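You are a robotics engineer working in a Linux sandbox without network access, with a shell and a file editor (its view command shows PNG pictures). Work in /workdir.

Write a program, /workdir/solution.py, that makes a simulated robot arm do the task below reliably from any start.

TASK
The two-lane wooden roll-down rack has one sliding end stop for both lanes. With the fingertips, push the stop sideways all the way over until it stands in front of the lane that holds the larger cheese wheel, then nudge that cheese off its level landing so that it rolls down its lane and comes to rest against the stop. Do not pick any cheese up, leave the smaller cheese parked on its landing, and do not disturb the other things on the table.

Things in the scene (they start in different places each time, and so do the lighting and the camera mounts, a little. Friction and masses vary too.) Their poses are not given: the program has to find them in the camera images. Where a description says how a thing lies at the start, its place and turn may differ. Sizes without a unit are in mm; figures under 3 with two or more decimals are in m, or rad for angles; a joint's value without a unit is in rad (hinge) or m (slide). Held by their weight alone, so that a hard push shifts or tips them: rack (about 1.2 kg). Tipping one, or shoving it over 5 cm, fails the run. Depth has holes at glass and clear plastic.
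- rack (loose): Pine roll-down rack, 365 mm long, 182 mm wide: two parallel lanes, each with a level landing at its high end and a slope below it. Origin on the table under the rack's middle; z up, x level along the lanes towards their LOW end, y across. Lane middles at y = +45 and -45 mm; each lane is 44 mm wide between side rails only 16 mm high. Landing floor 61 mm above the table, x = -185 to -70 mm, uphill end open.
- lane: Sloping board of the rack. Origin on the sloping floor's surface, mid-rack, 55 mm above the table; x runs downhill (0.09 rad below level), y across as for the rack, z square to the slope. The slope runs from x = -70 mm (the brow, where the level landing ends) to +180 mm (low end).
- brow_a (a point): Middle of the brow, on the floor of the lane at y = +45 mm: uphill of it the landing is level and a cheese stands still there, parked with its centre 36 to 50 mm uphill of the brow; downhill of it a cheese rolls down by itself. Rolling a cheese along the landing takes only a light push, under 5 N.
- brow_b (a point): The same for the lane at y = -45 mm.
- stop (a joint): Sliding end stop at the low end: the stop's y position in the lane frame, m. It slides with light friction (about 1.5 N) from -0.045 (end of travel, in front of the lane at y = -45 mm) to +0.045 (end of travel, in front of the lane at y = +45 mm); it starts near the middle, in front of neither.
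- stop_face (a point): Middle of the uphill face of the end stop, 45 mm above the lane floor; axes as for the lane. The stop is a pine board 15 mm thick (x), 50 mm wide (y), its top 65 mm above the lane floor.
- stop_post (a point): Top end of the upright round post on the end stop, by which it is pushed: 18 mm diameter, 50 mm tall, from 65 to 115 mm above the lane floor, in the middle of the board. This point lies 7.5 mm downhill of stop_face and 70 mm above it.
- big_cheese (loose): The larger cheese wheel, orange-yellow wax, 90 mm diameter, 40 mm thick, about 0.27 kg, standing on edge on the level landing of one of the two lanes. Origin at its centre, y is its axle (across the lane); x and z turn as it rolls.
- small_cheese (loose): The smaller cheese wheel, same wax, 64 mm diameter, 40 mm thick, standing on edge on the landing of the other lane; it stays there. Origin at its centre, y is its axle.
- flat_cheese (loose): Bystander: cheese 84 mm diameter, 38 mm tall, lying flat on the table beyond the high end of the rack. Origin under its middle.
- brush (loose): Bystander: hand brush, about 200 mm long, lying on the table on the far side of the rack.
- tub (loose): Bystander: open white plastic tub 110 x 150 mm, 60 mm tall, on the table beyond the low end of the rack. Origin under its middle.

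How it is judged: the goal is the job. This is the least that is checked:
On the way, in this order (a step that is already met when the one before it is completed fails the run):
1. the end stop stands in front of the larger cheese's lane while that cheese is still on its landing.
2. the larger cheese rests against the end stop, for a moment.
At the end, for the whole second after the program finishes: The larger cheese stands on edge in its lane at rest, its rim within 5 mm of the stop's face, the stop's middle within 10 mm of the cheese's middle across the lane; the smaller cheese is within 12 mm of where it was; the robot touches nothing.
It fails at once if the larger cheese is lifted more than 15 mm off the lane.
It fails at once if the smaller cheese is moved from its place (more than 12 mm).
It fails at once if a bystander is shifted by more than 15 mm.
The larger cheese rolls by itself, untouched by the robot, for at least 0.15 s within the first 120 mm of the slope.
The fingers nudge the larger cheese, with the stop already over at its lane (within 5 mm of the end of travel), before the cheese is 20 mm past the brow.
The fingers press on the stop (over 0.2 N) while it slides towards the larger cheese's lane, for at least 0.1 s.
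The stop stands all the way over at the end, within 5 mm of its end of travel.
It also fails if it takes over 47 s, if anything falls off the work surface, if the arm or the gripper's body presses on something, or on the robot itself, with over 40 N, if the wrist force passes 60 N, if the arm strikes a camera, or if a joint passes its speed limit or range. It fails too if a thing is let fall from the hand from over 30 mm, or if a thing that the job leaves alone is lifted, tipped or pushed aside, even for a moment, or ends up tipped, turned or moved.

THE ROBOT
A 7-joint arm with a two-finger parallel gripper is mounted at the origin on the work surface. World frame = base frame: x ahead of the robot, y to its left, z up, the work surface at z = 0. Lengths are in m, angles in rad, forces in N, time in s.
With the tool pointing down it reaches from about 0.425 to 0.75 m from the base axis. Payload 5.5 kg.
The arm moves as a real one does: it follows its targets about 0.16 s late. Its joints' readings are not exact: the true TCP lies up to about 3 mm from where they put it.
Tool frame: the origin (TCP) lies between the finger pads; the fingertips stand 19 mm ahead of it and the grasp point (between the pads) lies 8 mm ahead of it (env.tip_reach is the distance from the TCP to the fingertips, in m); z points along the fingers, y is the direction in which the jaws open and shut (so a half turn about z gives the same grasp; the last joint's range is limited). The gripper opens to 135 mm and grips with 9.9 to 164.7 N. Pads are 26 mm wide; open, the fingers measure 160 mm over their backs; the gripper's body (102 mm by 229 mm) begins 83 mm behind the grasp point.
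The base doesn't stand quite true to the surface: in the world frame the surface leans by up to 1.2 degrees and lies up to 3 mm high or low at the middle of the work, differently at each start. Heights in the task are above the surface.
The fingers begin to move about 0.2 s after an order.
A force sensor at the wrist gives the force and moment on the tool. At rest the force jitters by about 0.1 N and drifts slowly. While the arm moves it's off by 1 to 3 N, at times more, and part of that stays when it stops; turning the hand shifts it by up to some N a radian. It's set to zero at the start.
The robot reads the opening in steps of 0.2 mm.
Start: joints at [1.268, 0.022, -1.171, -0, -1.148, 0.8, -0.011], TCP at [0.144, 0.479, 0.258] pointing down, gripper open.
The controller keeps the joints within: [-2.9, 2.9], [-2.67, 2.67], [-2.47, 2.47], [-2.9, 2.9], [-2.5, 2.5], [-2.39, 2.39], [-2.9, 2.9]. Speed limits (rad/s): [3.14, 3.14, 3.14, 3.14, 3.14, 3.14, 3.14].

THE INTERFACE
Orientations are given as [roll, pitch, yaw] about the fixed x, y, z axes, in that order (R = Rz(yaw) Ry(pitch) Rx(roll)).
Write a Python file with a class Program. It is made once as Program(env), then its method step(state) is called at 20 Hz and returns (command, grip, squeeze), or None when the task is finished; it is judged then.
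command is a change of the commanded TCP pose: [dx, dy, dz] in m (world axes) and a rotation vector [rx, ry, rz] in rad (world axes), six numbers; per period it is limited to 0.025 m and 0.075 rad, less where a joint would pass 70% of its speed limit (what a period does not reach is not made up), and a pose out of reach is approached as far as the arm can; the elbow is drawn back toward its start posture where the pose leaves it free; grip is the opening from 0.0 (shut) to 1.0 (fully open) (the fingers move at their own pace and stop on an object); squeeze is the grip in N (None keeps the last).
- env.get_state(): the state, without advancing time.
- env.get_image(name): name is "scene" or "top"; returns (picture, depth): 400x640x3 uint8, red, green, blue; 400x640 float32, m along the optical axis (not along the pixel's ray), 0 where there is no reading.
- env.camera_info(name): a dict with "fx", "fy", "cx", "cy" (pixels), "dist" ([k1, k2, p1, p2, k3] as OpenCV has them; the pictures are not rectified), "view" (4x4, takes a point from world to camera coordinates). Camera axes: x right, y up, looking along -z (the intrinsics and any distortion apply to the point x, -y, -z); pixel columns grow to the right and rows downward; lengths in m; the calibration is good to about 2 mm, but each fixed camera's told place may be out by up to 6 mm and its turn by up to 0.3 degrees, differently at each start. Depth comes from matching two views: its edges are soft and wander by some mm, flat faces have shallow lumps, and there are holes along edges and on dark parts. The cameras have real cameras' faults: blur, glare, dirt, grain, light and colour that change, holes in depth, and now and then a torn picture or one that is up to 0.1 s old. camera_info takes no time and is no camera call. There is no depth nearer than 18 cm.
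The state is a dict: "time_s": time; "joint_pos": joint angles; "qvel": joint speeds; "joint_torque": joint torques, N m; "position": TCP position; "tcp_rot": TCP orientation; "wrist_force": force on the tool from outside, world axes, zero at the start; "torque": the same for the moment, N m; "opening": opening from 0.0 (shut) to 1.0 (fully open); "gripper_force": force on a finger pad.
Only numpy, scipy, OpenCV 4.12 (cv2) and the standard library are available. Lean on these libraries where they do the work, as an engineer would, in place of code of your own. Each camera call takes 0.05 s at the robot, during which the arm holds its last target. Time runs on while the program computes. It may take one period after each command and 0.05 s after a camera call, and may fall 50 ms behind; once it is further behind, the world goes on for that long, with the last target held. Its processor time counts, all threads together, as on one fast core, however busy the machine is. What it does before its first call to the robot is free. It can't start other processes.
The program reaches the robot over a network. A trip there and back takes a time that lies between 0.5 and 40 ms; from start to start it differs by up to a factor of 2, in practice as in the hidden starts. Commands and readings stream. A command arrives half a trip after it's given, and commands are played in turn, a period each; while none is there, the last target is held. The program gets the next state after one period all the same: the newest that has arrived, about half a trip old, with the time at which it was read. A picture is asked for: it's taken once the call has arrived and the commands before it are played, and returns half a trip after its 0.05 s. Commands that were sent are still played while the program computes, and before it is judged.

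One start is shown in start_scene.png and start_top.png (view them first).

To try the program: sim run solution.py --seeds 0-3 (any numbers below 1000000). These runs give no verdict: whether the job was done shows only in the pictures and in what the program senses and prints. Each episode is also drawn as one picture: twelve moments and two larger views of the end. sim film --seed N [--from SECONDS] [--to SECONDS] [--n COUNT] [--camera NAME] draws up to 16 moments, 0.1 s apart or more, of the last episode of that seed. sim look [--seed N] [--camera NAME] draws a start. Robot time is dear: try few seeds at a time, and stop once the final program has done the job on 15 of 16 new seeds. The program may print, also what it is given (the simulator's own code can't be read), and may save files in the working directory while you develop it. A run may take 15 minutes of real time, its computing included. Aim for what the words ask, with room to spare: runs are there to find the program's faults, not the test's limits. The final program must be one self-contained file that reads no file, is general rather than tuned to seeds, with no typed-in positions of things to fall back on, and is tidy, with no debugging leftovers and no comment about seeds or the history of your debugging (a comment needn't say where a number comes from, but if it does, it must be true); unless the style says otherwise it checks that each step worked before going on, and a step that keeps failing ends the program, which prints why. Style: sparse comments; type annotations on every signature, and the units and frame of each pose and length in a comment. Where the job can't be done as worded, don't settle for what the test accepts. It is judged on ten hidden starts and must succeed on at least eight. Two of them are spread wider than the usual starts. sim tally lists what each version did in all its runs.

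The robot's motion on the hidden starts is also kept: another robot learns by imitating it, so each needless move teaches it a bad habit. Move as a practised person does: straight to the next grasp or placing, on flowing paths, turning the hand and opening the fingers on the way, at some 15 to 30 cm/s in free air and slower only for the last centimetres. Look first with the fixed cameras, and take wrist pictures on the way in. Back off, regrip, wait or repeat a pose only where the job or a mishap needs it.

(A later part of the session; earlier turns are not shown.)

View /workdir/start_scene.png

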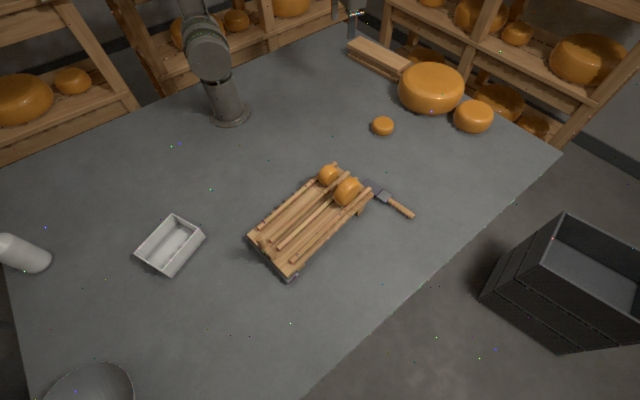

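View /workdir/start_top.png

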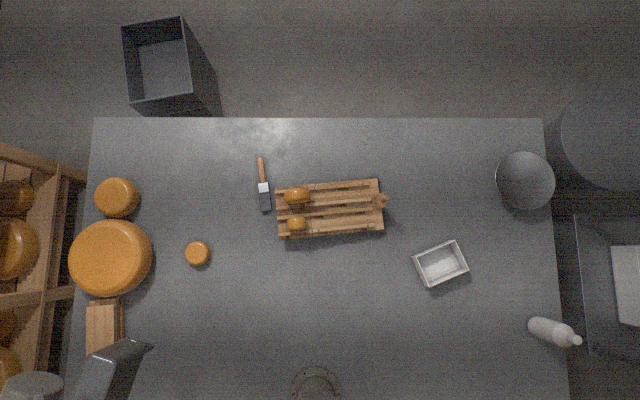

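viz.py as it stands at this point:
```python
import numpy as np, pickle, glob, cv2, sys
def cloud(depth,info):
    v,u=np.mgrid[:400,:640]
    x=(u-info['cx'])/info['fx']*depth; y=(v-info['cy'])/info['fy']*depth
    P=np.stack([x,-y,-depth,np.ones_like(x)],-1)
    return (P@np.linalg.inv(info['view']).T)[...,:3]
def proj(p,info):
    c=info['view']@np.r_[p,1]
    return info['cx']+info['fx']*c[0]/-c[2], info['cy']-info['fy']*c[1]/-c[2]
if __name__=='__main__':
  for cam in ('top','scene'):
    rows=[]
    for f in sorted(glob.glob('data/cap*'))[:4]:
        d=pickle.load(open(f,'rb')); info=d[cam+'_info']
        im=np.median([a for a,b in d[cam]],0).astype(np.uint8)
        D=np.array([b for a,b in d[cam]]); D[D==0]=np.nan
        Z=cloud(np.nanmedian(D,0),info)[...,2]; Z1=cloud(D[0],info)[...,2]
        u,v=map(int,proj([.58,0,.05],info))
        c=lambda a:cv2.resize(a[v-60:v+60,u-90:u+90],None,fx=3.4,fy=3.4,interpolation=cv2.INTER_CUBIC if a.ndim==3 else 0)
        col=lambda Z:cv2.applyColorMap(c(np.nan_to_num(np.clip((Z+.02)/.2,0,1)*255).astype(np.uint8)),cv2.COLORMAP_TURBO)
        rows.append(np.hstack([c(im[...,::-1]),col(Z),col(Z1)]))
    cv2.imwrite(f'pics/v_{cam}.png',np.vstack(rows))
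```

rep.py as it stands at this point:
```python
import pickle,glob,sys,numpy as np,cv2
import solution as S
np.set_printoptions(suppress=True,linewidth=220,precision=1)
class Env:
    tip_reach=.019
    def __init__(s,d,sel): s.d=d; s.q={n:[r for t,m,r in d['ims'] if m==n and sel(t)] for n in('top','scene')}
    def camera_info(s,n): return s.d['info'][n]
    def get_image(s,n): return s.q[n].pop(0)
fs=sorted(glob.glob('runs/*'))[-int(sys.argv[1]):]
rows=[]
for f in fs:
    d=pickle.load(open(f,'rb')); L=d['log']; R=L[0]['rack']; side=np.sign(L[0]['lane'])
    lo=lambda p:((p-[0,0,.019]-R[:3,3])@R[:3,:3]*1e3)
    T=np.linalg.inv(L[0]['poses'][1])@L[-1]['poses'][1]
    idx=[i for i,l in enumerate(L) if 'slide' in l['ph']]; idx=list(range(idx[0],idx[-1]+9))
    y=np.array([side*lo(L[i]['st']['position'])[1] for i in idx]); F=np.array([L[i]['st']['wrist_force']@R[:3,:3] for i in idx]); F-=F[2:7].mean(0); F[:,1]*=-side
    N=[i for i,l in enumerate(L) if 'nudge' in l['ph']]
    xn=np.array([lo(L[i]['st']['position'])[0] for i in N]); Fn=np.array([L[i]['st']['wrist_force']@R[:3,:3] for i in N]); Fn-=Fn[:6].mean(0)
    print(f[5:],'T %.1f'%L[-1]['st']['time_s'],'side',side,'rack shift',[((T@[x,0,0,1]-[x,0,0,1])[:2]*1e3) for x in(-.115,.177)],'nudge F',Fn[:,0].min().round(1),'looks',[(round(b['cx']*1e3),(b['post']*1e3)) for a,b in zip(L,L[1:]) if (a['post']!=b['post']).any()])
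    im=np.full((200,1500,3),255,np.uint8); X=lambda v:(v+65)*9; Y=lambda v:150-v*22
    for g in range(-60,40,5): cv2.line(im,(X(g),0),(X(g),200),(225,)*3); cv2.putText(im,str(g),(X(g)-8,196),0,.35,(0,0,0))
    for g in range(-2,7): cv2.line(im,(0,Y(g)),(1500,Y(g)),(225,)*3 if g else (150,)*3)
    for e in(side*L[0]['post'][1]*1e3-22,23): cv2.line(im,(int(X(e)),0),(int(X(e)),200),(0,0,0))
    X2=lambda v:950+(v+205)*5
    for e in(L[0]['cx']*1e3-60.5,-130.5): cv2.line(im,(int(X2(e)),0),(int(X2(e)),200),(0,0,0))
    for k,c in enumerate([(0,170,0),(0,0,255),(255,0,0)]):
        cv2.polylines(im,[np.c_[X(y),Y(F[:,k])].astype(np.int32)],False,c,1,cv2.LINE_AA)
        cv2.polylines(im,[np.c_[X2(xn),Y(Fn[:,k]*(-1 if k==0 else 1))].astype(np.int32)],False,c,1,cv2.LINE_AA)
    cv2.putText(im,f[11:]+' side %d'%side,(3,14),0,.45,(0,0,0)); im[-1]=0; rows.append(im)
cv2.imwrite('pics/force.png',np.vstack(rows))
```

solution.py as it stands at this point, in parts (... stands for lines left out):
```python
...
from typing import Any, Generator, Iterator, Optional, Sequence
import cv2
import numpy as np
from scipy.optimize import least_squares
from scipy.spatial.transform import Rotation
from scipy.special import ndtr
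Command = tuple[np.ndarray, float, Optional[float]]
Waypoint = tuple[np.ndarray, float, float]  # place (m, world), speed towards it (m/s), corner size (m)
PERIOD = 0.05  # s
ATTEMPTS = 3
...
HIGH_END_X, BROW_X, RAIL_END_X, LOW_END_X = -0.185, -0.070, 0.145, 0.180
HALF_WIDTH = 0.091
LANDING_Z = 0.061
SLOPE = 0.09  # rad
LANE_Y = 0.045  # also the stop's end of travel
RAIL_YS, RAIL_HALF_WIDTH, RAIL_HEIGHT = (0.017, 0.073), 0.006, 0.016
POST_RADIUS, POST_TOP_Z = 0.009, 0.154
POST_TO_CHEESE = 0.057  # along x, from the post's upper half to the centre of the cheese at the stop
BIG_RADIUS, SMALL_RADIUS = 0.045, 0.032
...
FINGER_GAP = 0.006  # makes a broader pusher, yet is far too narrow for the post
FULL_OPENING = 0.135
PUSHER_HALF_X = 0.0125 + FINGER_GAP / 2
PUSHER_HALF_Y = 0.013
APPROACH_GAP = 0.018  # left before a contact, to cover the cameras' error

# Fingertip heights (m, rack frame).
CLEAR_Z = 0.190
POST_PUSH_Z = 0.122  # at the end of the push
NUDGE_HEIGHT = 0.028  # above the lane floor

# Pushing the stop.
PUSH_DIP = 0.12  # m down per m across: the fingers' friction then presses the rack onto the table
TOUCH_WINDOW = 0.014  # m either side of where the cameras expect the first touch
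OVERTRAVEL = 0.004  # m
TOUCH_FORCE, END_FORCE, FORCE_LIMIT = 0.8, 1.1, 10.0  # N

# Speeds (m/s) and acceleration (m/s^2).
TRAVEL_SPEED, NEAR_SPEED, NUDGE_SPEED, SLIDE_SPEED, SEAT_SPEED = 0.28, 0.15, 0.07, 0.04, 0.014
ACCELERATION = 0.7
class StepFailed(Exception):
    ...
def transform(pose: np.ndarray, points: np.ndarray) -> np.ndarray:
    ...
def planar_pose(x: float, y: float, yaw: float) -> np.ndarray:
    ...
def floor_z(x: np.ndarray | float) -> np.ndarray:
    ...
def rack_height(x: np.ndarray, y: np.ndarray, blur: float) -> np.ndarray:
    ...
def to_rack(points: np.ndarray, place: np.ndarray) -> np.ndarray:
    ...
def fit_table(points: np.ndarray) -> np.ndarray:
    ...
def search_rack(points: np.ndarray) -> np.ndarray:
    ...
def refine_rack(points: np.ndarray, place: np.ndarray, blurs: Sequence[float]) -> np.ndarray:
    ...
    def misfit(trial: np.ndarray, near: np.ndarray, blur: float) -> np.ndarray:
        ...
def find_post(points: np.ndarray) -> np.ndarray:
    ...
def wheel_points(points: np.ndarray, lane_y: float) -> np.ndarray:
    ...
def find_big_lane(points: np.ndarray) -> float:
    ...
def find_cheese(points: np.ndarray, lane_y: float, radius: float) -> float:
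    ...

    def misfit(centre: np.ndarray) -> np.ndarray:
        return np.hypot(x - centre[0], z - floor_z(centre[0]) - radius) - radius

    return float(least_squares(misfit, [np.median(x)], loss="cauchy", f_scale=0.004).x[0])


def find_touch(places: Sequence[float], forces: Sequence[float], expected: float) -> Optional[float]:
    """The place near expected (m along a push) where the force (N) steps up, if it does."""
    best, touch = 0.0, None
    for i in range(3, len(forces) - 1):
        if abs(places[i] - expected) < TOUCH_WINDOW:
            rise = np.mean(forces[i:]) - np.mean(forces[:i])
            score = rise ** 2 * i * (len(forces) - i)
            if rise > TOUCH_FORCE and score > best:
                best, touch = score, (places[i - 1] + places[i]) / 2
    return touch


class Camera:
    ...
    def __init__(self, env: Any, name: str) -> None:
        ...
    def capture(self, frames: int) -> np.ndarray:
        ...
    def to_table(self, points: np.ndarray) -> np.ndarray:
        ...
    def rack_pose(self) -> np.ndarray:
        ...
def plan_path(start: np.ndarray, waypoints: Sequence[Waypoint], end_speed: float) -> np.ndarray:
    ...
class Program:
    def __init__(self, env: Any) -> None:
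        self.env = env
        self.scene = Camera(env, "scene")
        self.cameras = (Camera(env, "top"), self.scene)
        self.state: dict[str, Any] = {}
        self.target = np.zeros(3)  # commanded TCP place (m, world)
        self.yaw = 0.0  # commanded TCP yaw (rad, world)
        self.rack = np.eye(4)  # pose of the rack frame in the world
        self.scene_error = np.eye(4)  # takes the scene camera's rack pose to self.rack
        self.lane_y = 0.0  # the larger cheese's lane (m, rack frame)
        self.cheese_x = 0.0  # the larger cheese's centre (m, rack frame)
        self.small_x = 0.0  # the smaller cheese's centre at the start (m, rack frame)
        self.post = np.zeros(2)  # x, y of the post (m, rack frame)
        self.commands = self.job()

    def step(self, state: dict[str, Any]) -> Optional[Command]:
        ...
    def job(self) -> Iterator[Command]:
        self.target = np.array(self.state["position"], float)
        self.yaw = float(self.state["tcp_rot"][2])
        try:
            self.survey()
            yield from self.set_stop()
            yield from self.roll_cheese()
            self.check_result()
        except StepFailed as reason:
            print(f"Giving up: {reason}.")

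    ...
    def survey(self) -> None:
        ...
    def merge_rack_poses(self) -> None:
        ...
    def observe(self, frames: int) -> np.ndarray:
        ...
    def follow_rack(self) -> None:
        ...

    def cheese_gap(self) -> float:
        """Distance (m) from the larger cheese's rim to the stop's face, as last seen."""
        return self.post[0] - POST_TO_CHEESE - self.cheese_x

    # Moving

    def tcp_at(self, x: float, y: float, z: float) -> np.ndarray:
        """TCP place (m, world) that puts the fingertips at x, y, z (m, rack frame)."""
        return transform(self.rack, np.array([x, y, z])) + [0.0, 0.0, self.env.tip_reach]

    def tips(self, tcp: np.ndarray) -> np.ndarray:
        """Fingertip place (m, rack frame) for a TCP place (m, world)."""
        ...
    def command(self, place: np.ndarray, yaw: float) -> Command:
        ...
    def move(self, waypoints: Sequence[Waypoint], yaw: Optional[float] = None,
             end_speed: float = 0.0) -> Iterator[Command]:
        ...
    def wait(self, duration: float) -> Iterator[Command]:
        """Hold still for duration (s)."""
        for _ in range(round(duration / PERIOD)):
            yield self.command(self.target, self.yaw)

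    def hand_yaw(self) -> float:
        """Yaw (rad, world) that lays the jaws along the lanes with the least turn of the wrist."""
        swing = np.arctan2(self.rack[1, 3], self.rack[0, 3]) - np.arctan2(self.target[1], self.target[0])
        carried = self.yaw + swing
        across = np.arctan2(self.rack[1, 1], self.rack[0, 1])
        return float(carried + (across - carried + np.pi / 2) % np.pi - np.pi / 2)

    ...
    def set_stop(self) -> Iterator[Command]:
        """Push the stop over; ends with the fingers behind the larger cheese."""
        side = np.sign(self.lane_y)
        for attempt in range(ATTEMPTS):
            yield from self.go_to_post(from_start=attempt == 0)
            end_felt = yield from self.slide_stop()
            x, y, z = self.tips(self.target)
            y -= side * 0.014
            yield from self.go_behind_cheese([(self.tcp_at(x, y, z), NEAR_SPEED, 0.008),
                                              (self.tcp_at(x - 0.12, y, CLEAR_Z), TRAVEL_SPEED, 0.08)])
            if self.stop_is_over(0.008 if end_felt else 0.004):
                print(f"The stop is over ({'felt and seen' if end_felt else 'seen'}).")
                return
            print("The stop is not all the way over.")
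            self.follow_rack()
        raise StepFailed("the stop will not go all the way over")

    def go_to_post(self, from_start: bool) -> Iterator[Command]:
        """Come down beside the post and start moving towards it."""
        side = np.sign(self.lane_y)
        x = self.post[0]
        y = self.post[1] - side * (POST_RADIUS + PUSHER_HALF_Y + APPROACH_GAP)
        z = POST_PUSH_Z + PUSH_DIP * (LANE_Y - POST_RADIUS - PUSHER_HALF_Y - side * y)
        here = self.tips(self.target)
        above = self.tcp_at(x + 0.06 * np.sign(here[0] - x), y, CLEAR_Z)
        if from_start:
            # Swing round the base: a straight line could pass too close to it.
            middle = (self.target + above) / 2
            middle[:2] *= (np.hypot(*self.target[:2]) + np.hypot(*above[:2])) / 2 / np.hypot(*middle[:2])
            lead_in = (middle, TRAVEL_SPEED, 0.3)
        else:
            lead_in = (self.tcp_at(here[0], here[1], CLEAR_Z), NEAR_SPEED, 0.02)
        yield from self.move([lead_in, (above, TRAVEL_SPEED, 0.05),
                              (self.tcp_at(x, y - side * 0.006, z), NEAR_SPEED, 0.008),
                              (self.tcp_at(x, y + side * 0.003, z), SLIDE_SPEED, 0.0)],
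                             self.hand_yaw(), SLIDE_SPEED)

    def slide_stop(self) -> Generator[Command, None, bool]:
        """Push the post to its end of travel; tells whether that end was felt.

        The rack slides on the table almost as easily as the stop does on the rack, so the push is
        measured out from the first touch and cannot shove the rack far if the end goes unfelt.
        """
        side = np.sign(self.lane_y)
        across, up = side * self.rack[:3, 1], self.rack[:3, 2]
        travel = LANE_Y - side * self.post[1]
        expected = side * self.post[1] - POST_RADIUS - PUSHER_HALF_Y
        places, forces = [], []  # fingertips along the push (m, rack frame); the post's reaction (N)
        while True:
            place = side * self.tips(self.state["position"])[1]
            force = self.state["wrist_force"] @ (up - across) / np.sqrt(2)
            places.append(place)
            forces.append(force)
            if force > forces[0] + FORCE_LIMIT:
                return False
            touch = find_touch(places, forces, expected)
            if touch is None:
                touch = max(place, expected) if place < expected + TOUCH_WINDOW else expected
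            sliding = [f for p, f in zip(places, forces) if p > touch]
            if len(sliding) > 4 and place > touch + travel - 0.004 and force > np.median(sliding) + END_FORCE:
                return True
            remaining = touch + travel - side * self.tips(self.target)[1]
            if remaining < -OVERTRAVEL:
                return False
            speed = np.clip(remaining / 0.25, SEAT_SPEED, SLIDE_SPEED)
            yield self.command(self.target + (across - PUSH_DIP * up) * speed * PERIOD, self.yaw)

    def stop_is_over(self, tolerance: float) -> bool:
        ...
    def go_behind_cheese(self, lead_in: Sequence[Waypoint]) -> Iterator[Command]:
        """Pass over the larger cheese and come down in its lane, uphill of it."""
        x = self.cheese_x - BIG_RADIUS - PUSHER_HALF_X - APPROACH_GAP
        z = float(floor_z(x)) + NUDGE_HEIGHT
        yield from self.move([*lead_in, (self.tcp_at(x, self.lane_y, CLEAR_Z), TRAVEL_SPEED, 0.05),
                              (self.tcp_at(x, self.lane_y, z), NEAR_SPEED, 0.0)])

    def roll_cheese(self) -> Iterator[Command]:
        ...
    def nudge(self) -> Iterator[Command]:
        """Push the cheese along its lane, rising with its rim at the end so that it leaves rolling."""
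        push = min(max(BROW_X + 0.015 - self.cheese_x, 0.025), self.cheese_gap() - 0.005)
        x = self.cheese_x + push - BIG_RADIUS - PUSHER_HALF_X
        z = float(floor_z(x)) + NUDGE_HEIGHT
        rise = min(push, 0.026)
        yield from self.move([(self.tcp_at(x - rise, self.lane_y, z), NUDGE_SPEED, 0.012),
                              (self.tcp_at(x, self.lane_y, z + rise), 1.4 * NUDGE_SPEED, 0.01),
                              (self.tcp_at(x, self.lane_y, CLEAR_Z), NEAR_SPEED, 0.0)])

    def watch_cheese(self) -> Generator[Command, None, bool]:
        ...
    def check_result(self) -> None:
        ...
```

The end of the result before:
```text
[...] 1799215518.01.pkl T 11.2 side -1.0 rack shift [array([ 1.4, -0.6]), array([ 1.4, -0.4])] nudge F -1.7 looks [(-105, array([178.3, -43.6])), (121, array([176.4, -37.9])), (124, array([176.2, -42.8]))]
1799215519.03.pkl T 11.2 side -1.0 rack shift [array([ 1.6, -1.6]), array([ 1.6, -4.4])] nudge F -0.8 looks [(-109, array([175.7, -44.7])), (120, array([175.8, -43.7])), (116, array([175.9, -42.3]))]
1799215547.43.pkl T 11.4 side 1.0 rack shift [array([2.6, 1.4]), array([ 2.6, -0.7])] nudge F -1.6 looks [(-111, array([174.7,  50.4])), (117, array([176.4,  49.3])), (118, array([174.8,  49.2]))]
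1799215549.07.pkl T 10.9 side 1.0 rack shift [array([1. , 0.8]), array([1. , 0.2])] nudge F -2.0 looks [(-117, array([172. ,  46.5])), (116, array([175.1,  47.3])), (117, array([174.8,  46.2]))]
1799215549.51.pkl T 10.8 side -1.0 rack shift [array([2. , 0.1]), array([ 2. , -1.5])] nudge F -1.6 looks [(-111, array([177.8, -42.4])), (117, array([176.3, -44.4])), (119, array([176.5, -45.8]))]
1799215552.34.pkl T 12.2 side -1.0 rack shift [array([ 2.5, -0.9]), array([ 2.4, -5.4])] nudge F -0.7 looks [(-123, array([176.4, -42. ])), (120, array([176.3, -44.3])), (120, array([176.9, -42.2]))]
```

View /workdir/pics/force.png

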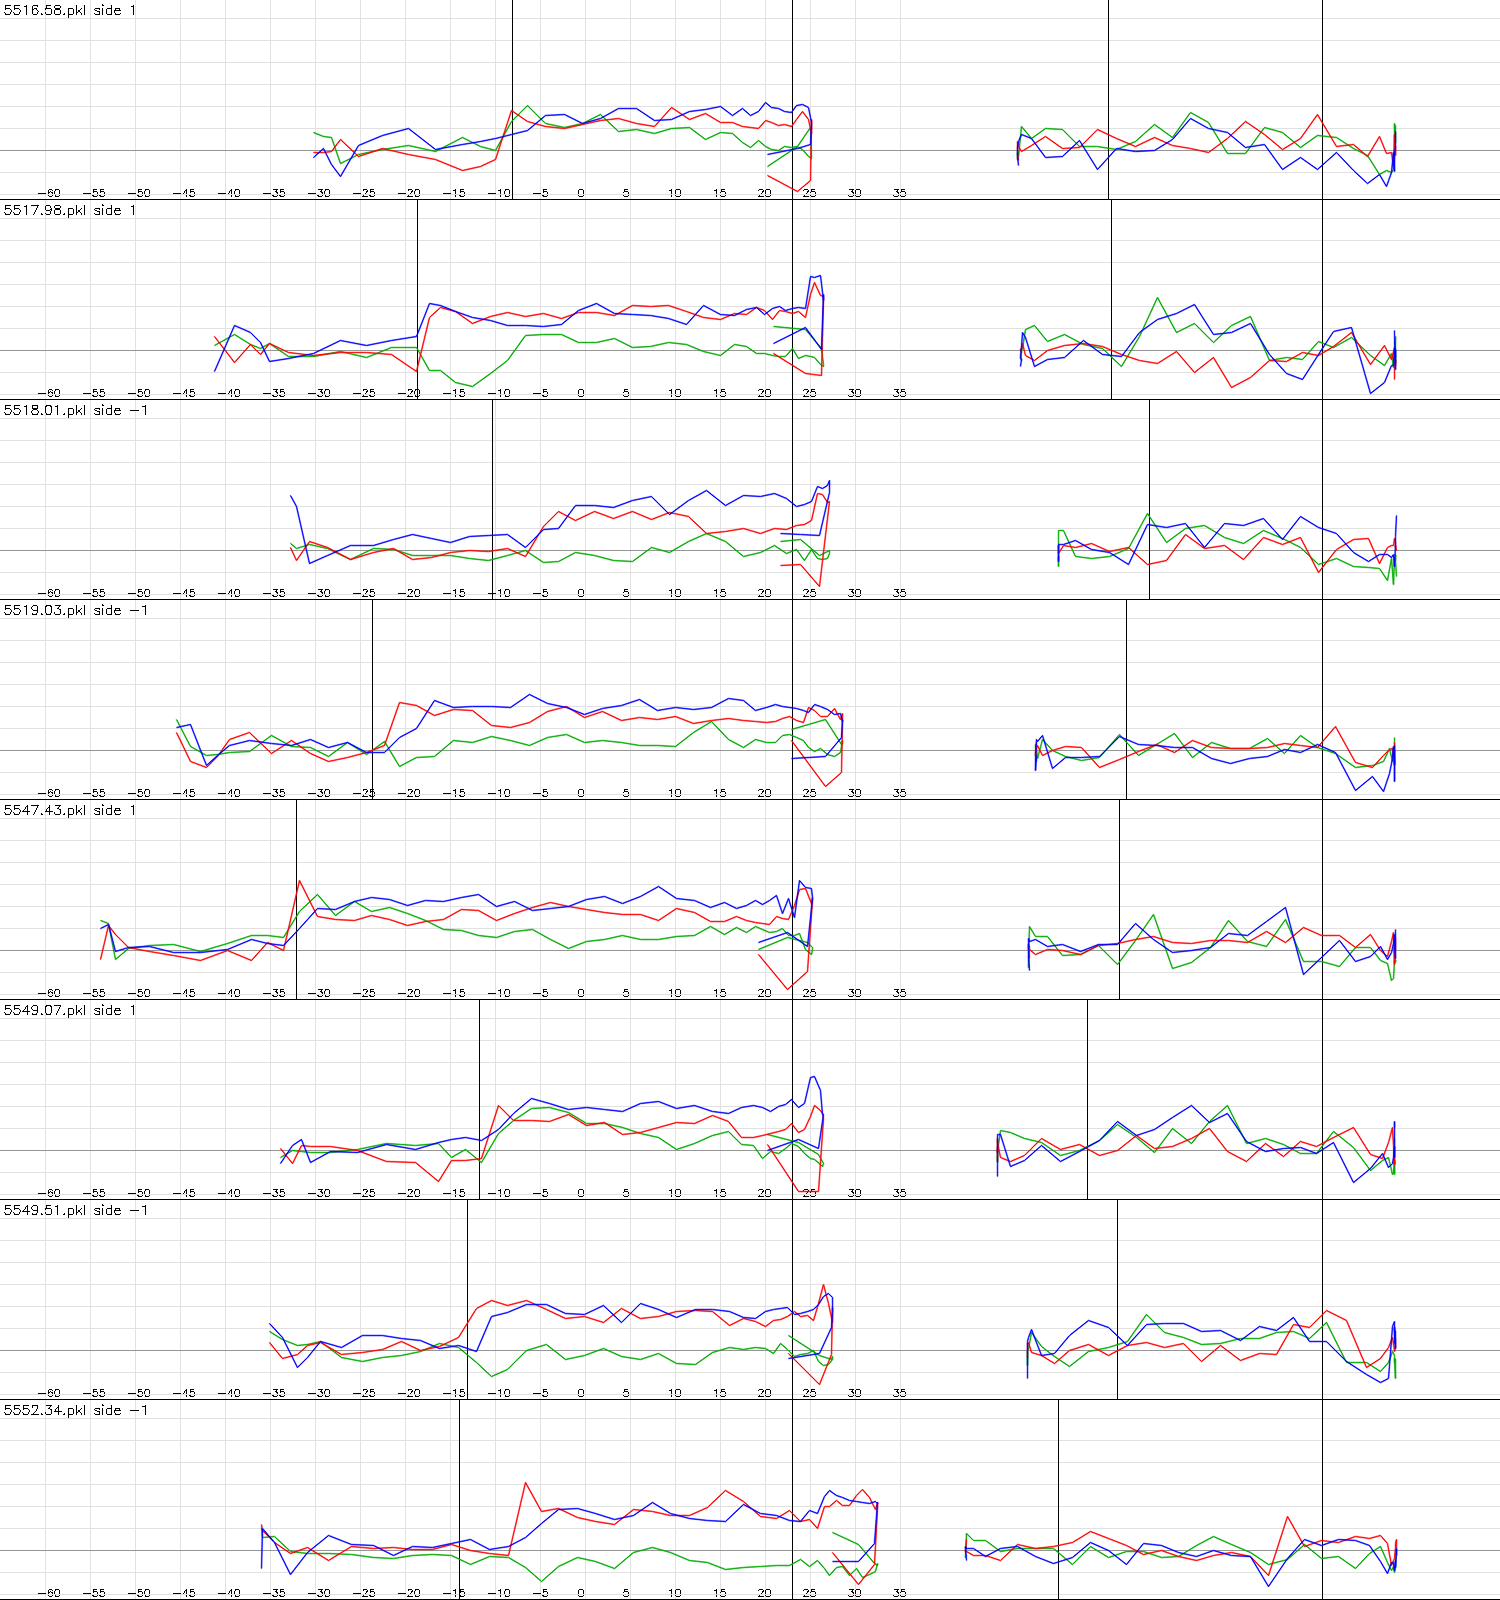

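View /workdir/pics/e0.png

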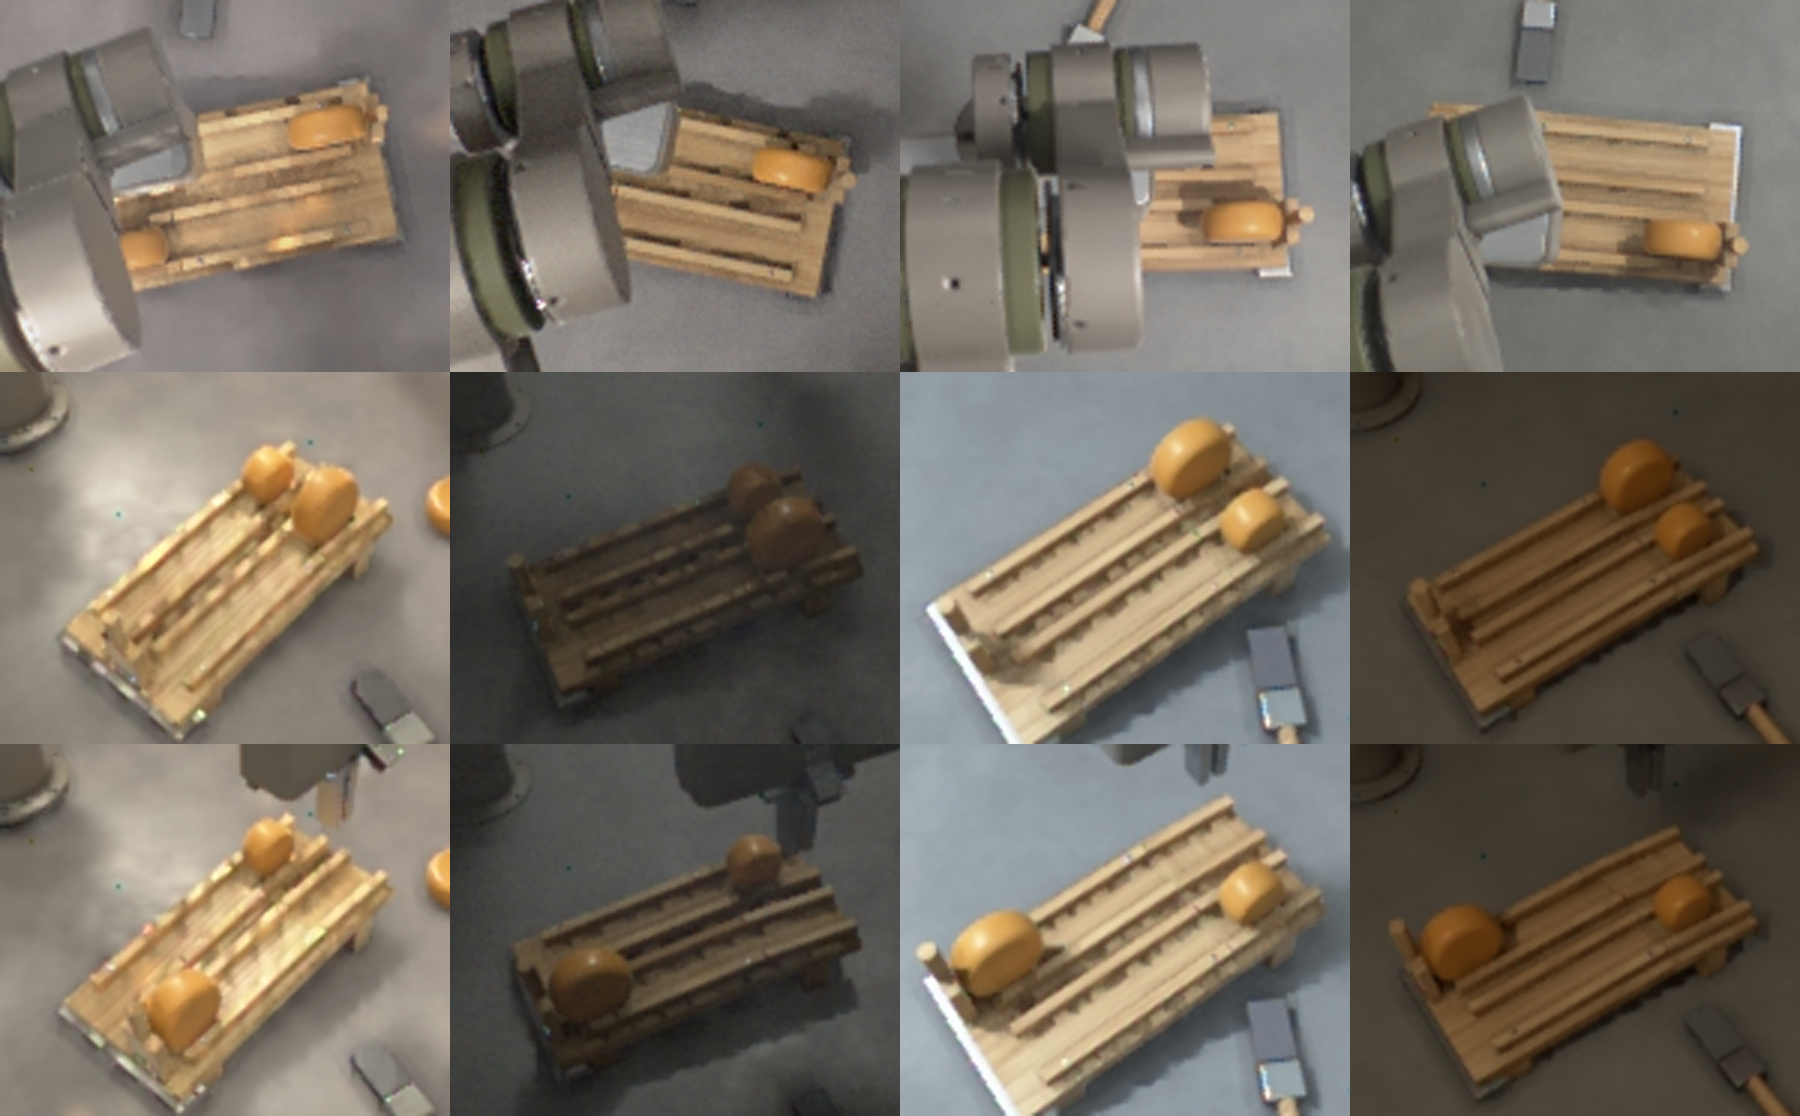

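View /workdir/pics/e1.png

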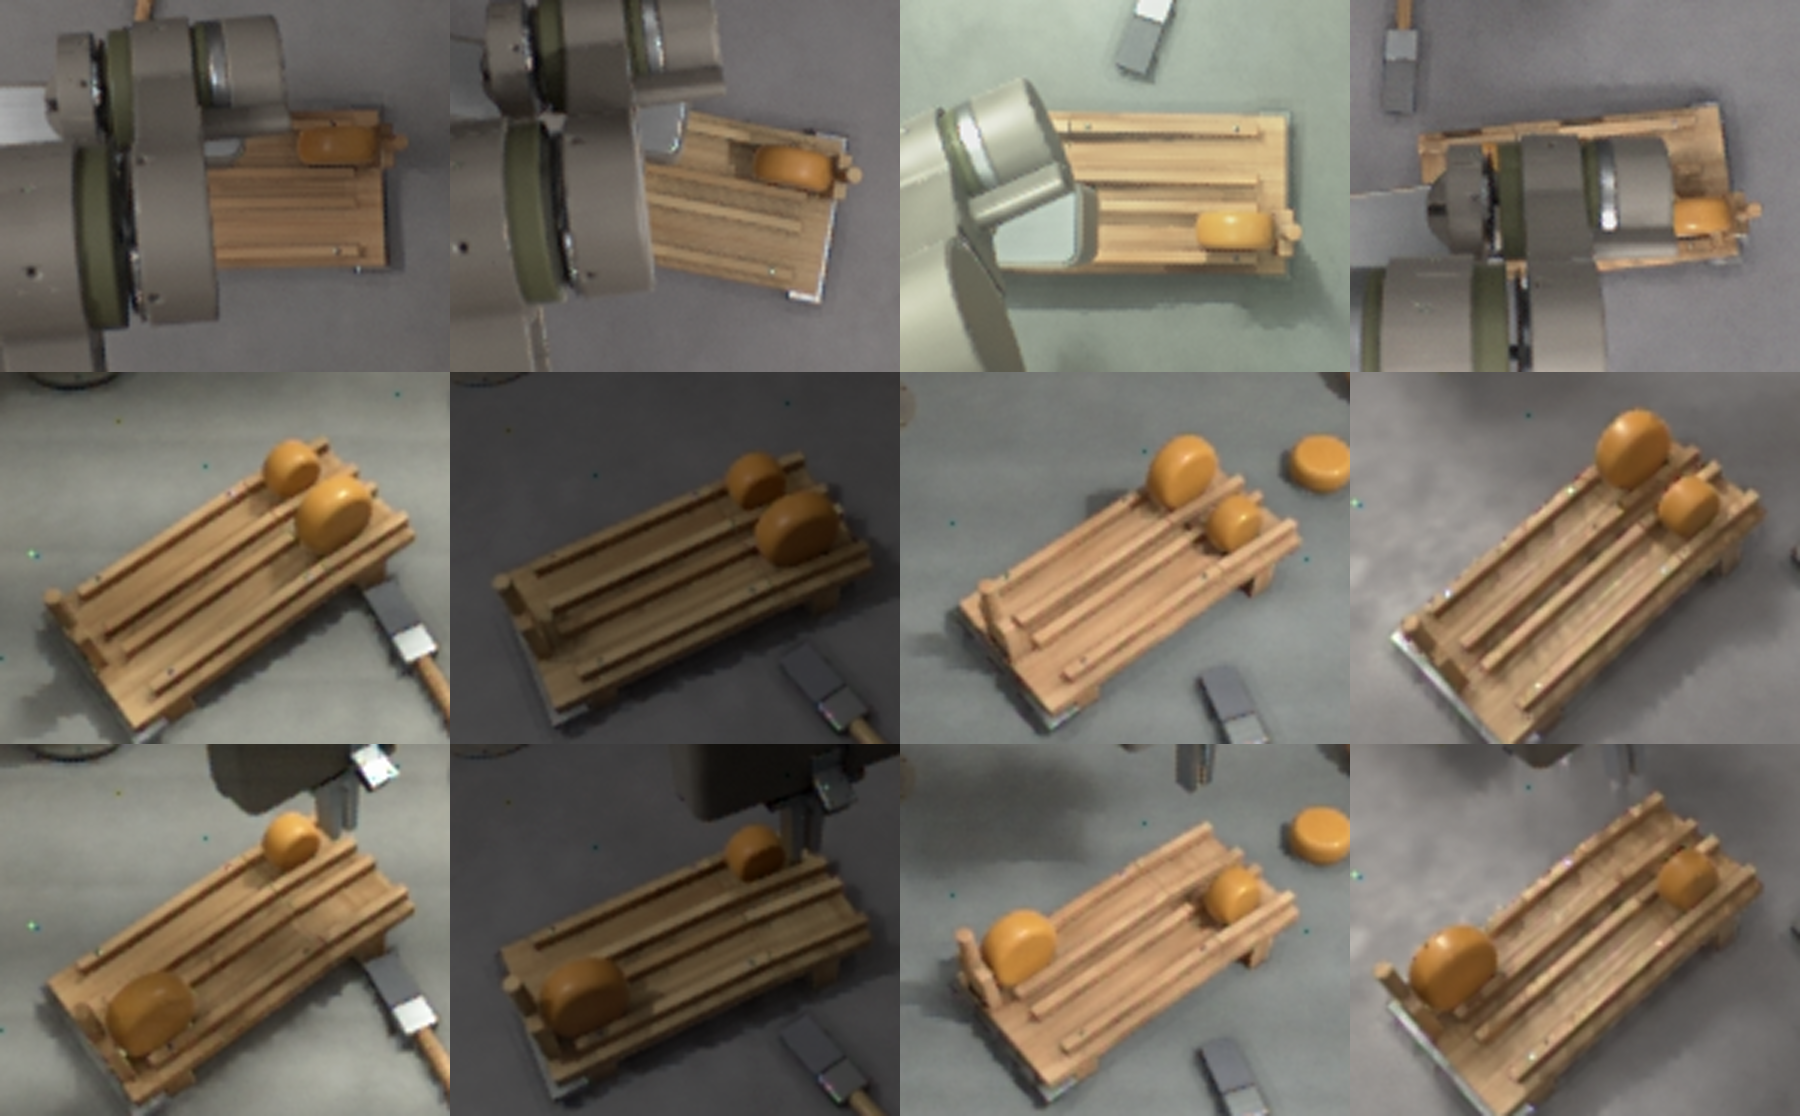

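```bash
cd /workdir; cat > small.py <<'E'
import pickle,glob,sys,numpy as np,cv2,solution as S
from viz import proj
np.set_printoptions(suppress=True,precision=1,linewidth=200)
class Env:
    tip_reach=.019
    def __init__(s,d): s.d=d; s.q={n:[r for t,m,r in d['ims'] if m==n] for n in('top','scene')}
    def camera_info(s,n): return s.d['info'][n]
    def get_image(s,n): return s.q[n].pop(0)
for f in sorted(glob.glob('runs/*'))[-int(sys.argv[1]):]:
    d=pickle.load(open(f,'rb')); e=Env(d); sc=list(e.q['scene']); p=S.Program(e); p.survey()
    info=d['info']['scene']; R=p.scene.rack_pose()
    g=lambda ims:(lambda c:cv2.GaussianBlur((c[...,0]-c[...,2])/(c.sum(-1)+1),(0,0),.7))(np.mean([a for a,b in ims],0).astype(np.float32))
    u,v=map(int,proj((R@[p.small_x,-p.lane_y,.11,1])[:3],info)); up=lambda a:cv2.resize(a[v-16:v+16,u-16:u+16],None,fx=8,fy=8,interpolation=2)
    A,B=up(g(sc[:3])),up(g(sc[-3:])); m=cv2.matchTemplate(B,A[56:-104,48:-72],cv2.TM_CCOEFF_NORMED)
    sh=(np.array(cv2.minMaxLoc(m)[3])-[48,56])/8*3.3
    out=[]
    for ims in(sc[:3],sc[-6:-3],sc[-3:]):
        e.q['scene']=list(ims); P=p.observe(3); w=S.wheel_points(P,-p.lane_y); w=w[(w[:,2]<.131)&(w[:,0]<-.06)]
        out.append([S.find_cheese(P,-p.lane_y,.032),np.median(w[:,0]),np.mean(np.percentile(w[:,0],[10,90]))])
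    out=np.array(out)*1e3
    print(p.lane_y,'colour shift mm',sh,'pooled %.1f'%(p.small_x*1e3),'scene before',out[0],'change',out[1]-out[0],out[2]-out[0])
E
python3 small.py 14
```

```bash
cd /workdir; cp solution.py v_upright.py; cp solution.py lean.py; python3 - <<'E'
s=open('lean.py').read()
def rep(a,b,n=1):
    global s
    assert s.count(a)==n,(a,s.count(a))
    s=s.replace(a,b)
def between(a,b,new):
    global s
    i=s.index(a); j=s.index(b,i) if b else len(s)
    s=s[:i]+new+s[j:]
rep('''POST_PUSH_Z = 0.122''','POST_PUSH_Z = 0.128')
rep('''# Pushing the stop.
PUSH_DIP = 0.12  # m down per m across: the fingers' friction then presses the rack onto the table
''','''# Pushing the stop. The rack slides almost as easily as the stop does, so the fingers lean over the
# post and sink as they go: both press the rack onto the table.
PUSH_LEAN = 0.26  # rad
PUSH_DIP = 0.12  # m down per m across
''')
rep('''        self.target = np.zeros(3)  # commanded TCP place (m, world)
        self.yaw = 0.0  # commanded TCP yaw (rad, world)
''','''        self.target = np.zeros(3)  # commanded fingertip place (m, world)
        self.attitude = Rotation.identity()  # commanded tool orientation (world)
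        self.upright = Rotation.identity()  # tool pointing down, jaws along the lanes (world)
''')
rep('''        self.target = np.array(self.state["position"], float)
        self.yaw = float(self.state["tcp_rot"][2])
        try:
            self.survey()
''','''        self.target = self.fingertips()
        self.attitude = Rotation.from_euler("xyz", self.state["tcp_rot"])
        try:
            self.survey()
            self.upright = Rotation.from_euler("xyz", [np.pi, 0.0, self.hand_yaw()])
''')
between("    def tcp_at","    def wait",'''    def to_world(self, x: float, y: float, z: float) -> np.ndarray:
        """A place (m) from the rack frame to the world."""
        return transform(self.rack, np.array([x, y, z]))

    def on_rack(self, place: np.ndarray) -> np.ndarray:
        """A place (m) from the world to the rack frame."""
        return transform(np.linalg.inv(self.rack), place)

    def fingertips(self) -> np.ndarray:
        """Measured fingertip place (m, world)."""
        attitude = Rotation.from_euler("xyz", self.state["tcp_rot"])
        return self.state["position"] + attitude.apply([0.0, 0.0, self.env.tip_reach])

    def command(self, place: np.ndarray, attitude: Rotation) -> Command:
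        """The command that takes the fingertips to place (m, world) and the tool to attitude (world)."""
        reach = [0.0, 0.0, self.env.tip_reach]
        shift = place - self.target - attitude.apply(reach) + self.attitude.apply(reach)
        turn = (attitude * self.attitude.inv()).as_rotvec()
        self.target, self.attitude = place, attitude
        return np.r_[shift, turn], FINGER_GAP / FULL_OPENING, None

    def move(self, waypoints: Sequence[Waypoint], attitude: Rotation, end_speed: float = 0.0) -> Iterator[Command]:
        """Take the fingertips along waypoints, turning to attitude (world) on the way; end_speed in m/s."""
        path = plan_path(self.target, waypoints, end_speed)
        first, turn = self.attitude, (attitude * self.attitude.inv()).as_rotvec()
        for place, share in zip(path, np.minimum(np.linspace(0.0, 1.25, len(path)), 1.0)):
            yield self.command(place, Rotation.from_rotvec(turn * share ** 2 * (3 - 2 * share)) * first)

''')
s=s.replace("self.tcp_at(","self.to_world(").replace("self.tips(self.target)","self.on_rack(self.target)")
rep("yield self.command(self.target, self.yaw)","yield self.command(self.target, self.attitude)")
rep("carried = self.yaw + swing",'carried = self.state["tcp_rot"][2] + swing')
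between('''        x = self.post[0]
        y = self.post[1] - side''',"        here =",'''        x = self.post[0]
        z = POST_PUSH_Z + PUSH_DIP * (LANE_Y - side * self.post[1] + APPROACH_GAP)
        y = self.post[1] - side * (post_standoff(z) + APPROACH_GAP)
        leaning = Rotation.from_rotvec(-side * PUSH_LEAN * self.rack[:3, 0]) * self.upright
''')
rep("self.hand_yaw(), SLIDE_SPEED)","leaning, SLIDE_SPEED)")
rep("def find_touch",'''def post_standoff(z: float) -> float:
    """Distance (m) from the post's axis to leaning fingertips at height z (m, rack frame) that touch it."""
    return POST_RADIUS + PUSHER_HALF_Y / np.cos(PUSH_LEAN) + (POST_TOP_Z - z) * np.tan(PUSH_LEAN)


def find_touch''')
between("        The rack slides on the table almost","            force = self.state",'''        The push is measured out from the first touch, so it cannot shove the rack far if the end
        goes unfelt.
        """
        side = np.sign(self.lane_y)
        across, up = side * self.rack[:3, 1], self.rack[:3, 2]
        expected = side * self.post[1]
        travel = LANE_Y - expected

        def progress(tips: np.ndarray) -> float:
            """Where fingertips at tips (m, world) would hold the post (m along the push, rack frame)."""
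            _, y, z = self.on_rack(tips)
            return side * y + post_standoff(z)

        places, forces = [], []  # measured progress (m) and the post's reaction (N)
        while True:
            place = progress(self.fingertips())
''')
rep("remaining = touch + travel - side * self.on_rack(self.target)[1]","remaining = touch + travel - progress(self.target)")
rep("speed * PERIOD, self.yaw)","speed * PERIOD, self.attitude)")
rep("NEAR_SPEED, 0.0)])","NEAR_SPEED, 0.0)], self.upright)",2)
open('lean.py','w').write(s)
r=open('rep.py').read()
r=r.replace("y=np.array([side*lo(L[i]['st']['position'])[1] for i in idx])","y=np.array([side*lo(L[i]['st']['position'])[1]+(.154e3-lo(L[i]['st']['position'])[2]-19)*.266 for i in idx])")
open('rep.py','w').write(r)
E
cat lean.py wrap.txt > dev.py; sim run dev.py --seeds 6,102,103,107 | grep -v drawn; python3 rep.py 4
```

View /workdir/pics/force.png

```text
0.045 colour shift mm [0.  0.8] pooled -122.1 scene before [-124.  -107.2 -113.1] change [ 1.3 -1.2 -0.5] [-0.  -4.2 -2.6]
-0.045 colour shift mm [ 0.  -0.4] pooled -121.2 scene before [-123.4 -110.7 -117. ] change [-1.3 -1.7 -1.2] [-2.4 -1.8 -0.5]
0.045 colour shift mm [-0.4  0.4] pooled -111.2 scene before [-114.4 -103.3 -109.1] change [-0.7  0.1  0.7] [ 1.9 -0.8 -0.4]
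-0.045 colour shift mm [-0.8 -0.4] pooled -115.8 scene before [-115.1 -105.6 -110.1] change [ 0.5 -2.2 -1.4] [ 1.6 -1.1 -0.2]
0.045 colour shift mm [-0.4  0.8] pooled -111.2 scene before [-114.4 -103.3 -109.1] change [0.5 0.1 0.9] [1.4 2.5 2.2]
-0.045 colour shift mm [-0.8 -0.4] pooled -116.0 scene before [-116.  -105.7 -110. ] change [-2.2 -1.8 -1.1] [1.1 0.8 0. ]
0.045 colour shift mm [0.4 0.4] pooled -113.2 scene before [-113.5 -102.3 -106.6] change [0.8 1.4 0.1] [-0.4  0.4 -3.7]
0.045 colour shift mm [-1.2  0.4] pooled -111.4 scene before [-116.2 -105.6 -109.5] change [-2.3 -2.3 -0.8] [-3.6 -3.7 -0.6]
-0.045 colour shift mm [-0.4  1.6] pooled -120.6 scene before [-121.5 -107.9 -112.3] change [1.9 0.7 0.5] [ 1.3  1.3 -0.8]
-0.045 colour shift mm [  2.9 -21.4] pooled -117.6 scene before [-118.  -104.6 -111.3] change [ 0.2 -1.1  0.6] [1.5 0.  0.4]
0.045 colour shift mm [-0.4  1.2] pooled -112.7 scene before [-121.8 -108.6 -114.3] change [-1.5 -1.1 -1.6] [-1.4 -1.9 -0.6]
0.045 colour shift mm [-0.8  0.8] pooled -113.0 scene before [-117.5 -107.  -112.4] change [-2.2  0.1  1.5] [-2.1  1.5  2.2]
-0.045 colour shift mm [-1.2 -1.6] pooled -116.4 scene before [-116.3 -101.9 -110.1] change [-1.8 -2.2 -1.7] [-1.9 -1.1 -1.7]
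-0.045 colour shift mm [-0.8  0.8] pooled -115.1 scene before [-116.8 -107.3 -111.7] change [-3.6 -1.4 -1.5] [-2.2  0.4 -0.3]
```

```text
seed 6: ran (12.81 s, 0.18 s of it while the program computed)
  peaks (forces smoothed over 0.04 s; joint_speed as a share of its limit): {'wrist_N': 4.76, 'joint_speed': 0.21}
  printed:
    The stop is over (felt and seen).
    Done. As seen: stop 1 mm off its lane, cheese 0 mm from the stop, smaller cheese 5 mm from its place.
    runs/1799215664.10.pkl t 10.68 rack [0.517 0.005 0.007] -93.1 lane 0.045 post [0.1744 0.0137] [0.1763 0.0459] cheese -0.1114 0.1191 small -0.11
seed 102: ran (13.16 s, 0.14 s of it while the program computed)
  peaks (forces smoothed over 0.04 s; joint_speed as a share of its limit): {'wrist_N': 4.27, 'joint_speed': 0.22}
  printed:
    The stop is over (seen).
    Done. As seen: stop 1 mm off its lane, cheese -1 mm from the stop, smaller cheese 1 mm from its place.
    runs/1799215663.63.pkl t 11.12 rack [0.501 0.024 0.   ] -95.5 lane -0.045 post [0.1774 0.0011] [ 0.1762 -0.0441] cheese -0.1117 0.1202 small -0.1187
seed 103: ran (12.51 s, 0.23 s of it while the program computed)
  peaks (forces smoothed over 0.04 s; joint_speed as a share of its limit): {'wrist_N': 4.44, 'joint_speed': 0.2}
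  printed:
    The stop is over (felt and seen).
    Done. As seen: stop 2 mm off its lane, cheese -0 mm from the stop, smaller cheese 1 mm from its place.
    runs/1799215661.54.pkl t 10.31 rack [ 0.461  0.058 -0.007] -79.3 lane 0.045 post [0.1759 0.0145] [0.1771 0.0468] cheese -0.1136 0.1204 small -0.1136
seed 107: ran (13.46 s, 0.15 s of it while the program computed)
  peaks (forces smoothed over 0.04 s; joint_speed as a share of its limit): {'wrist_N': 5.26, 'joint_speed': 0.19}
  printed:
    The stop is over (felt and seen).
    Done. As seen: stop 1 mm off its lane, cheese 0 mm from the stop, smaller cheese 2 mm from its place.
    runs/1799215664.09.pkl t 11.43 rack [ 0.563 -0.092 -0.001] -83.5 lane -0.045 post [ 0.1758 -0.0093] [ 0.1767 -0.0438] cheese -0.122 0.1195 small -0.116
4 run
1799215661.54.pkl T 10.3 side 1.0 rack shift [array([0.7, 1. ]), array([0.7, 2.7])] nudge F -1.3 looks [(-114, array([177.7,  46.2])), (119, array([176.5,  45.5])), (120, array([177.1,  46.8]))]
1799215663.63.pkl T 11.1 side -1.0 rack shift [array([-0. , -0.4]), array([-0.1, -7.1])] nudge F -2.1 looks [(-112, array([176.6, -43.2])), (118, array([175.4, -45.2])), (120, array([176.2, -44.1]))]
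1799215664.09.pkl T 11.4 side -1.0 rack shift [array([ 2.3, -1.3]), array([ 2.3, -2.7])] nudge F -1.0 looks [(-122, array([178.4, -41.4])), (118, array([176.7, -42.9])), (119, array([176.7, -43.8]))]
1799215664.10.pkl T 10.7 side 1.0 rack shift [array([-0.3,  0.3]), array([-0.3,  2.3])] nudge F -2.0 looks [(-111, array([175.4,  46.4])), (119, array([176.8,  48. ])), (119, array([176.3,  45.9]))]
```

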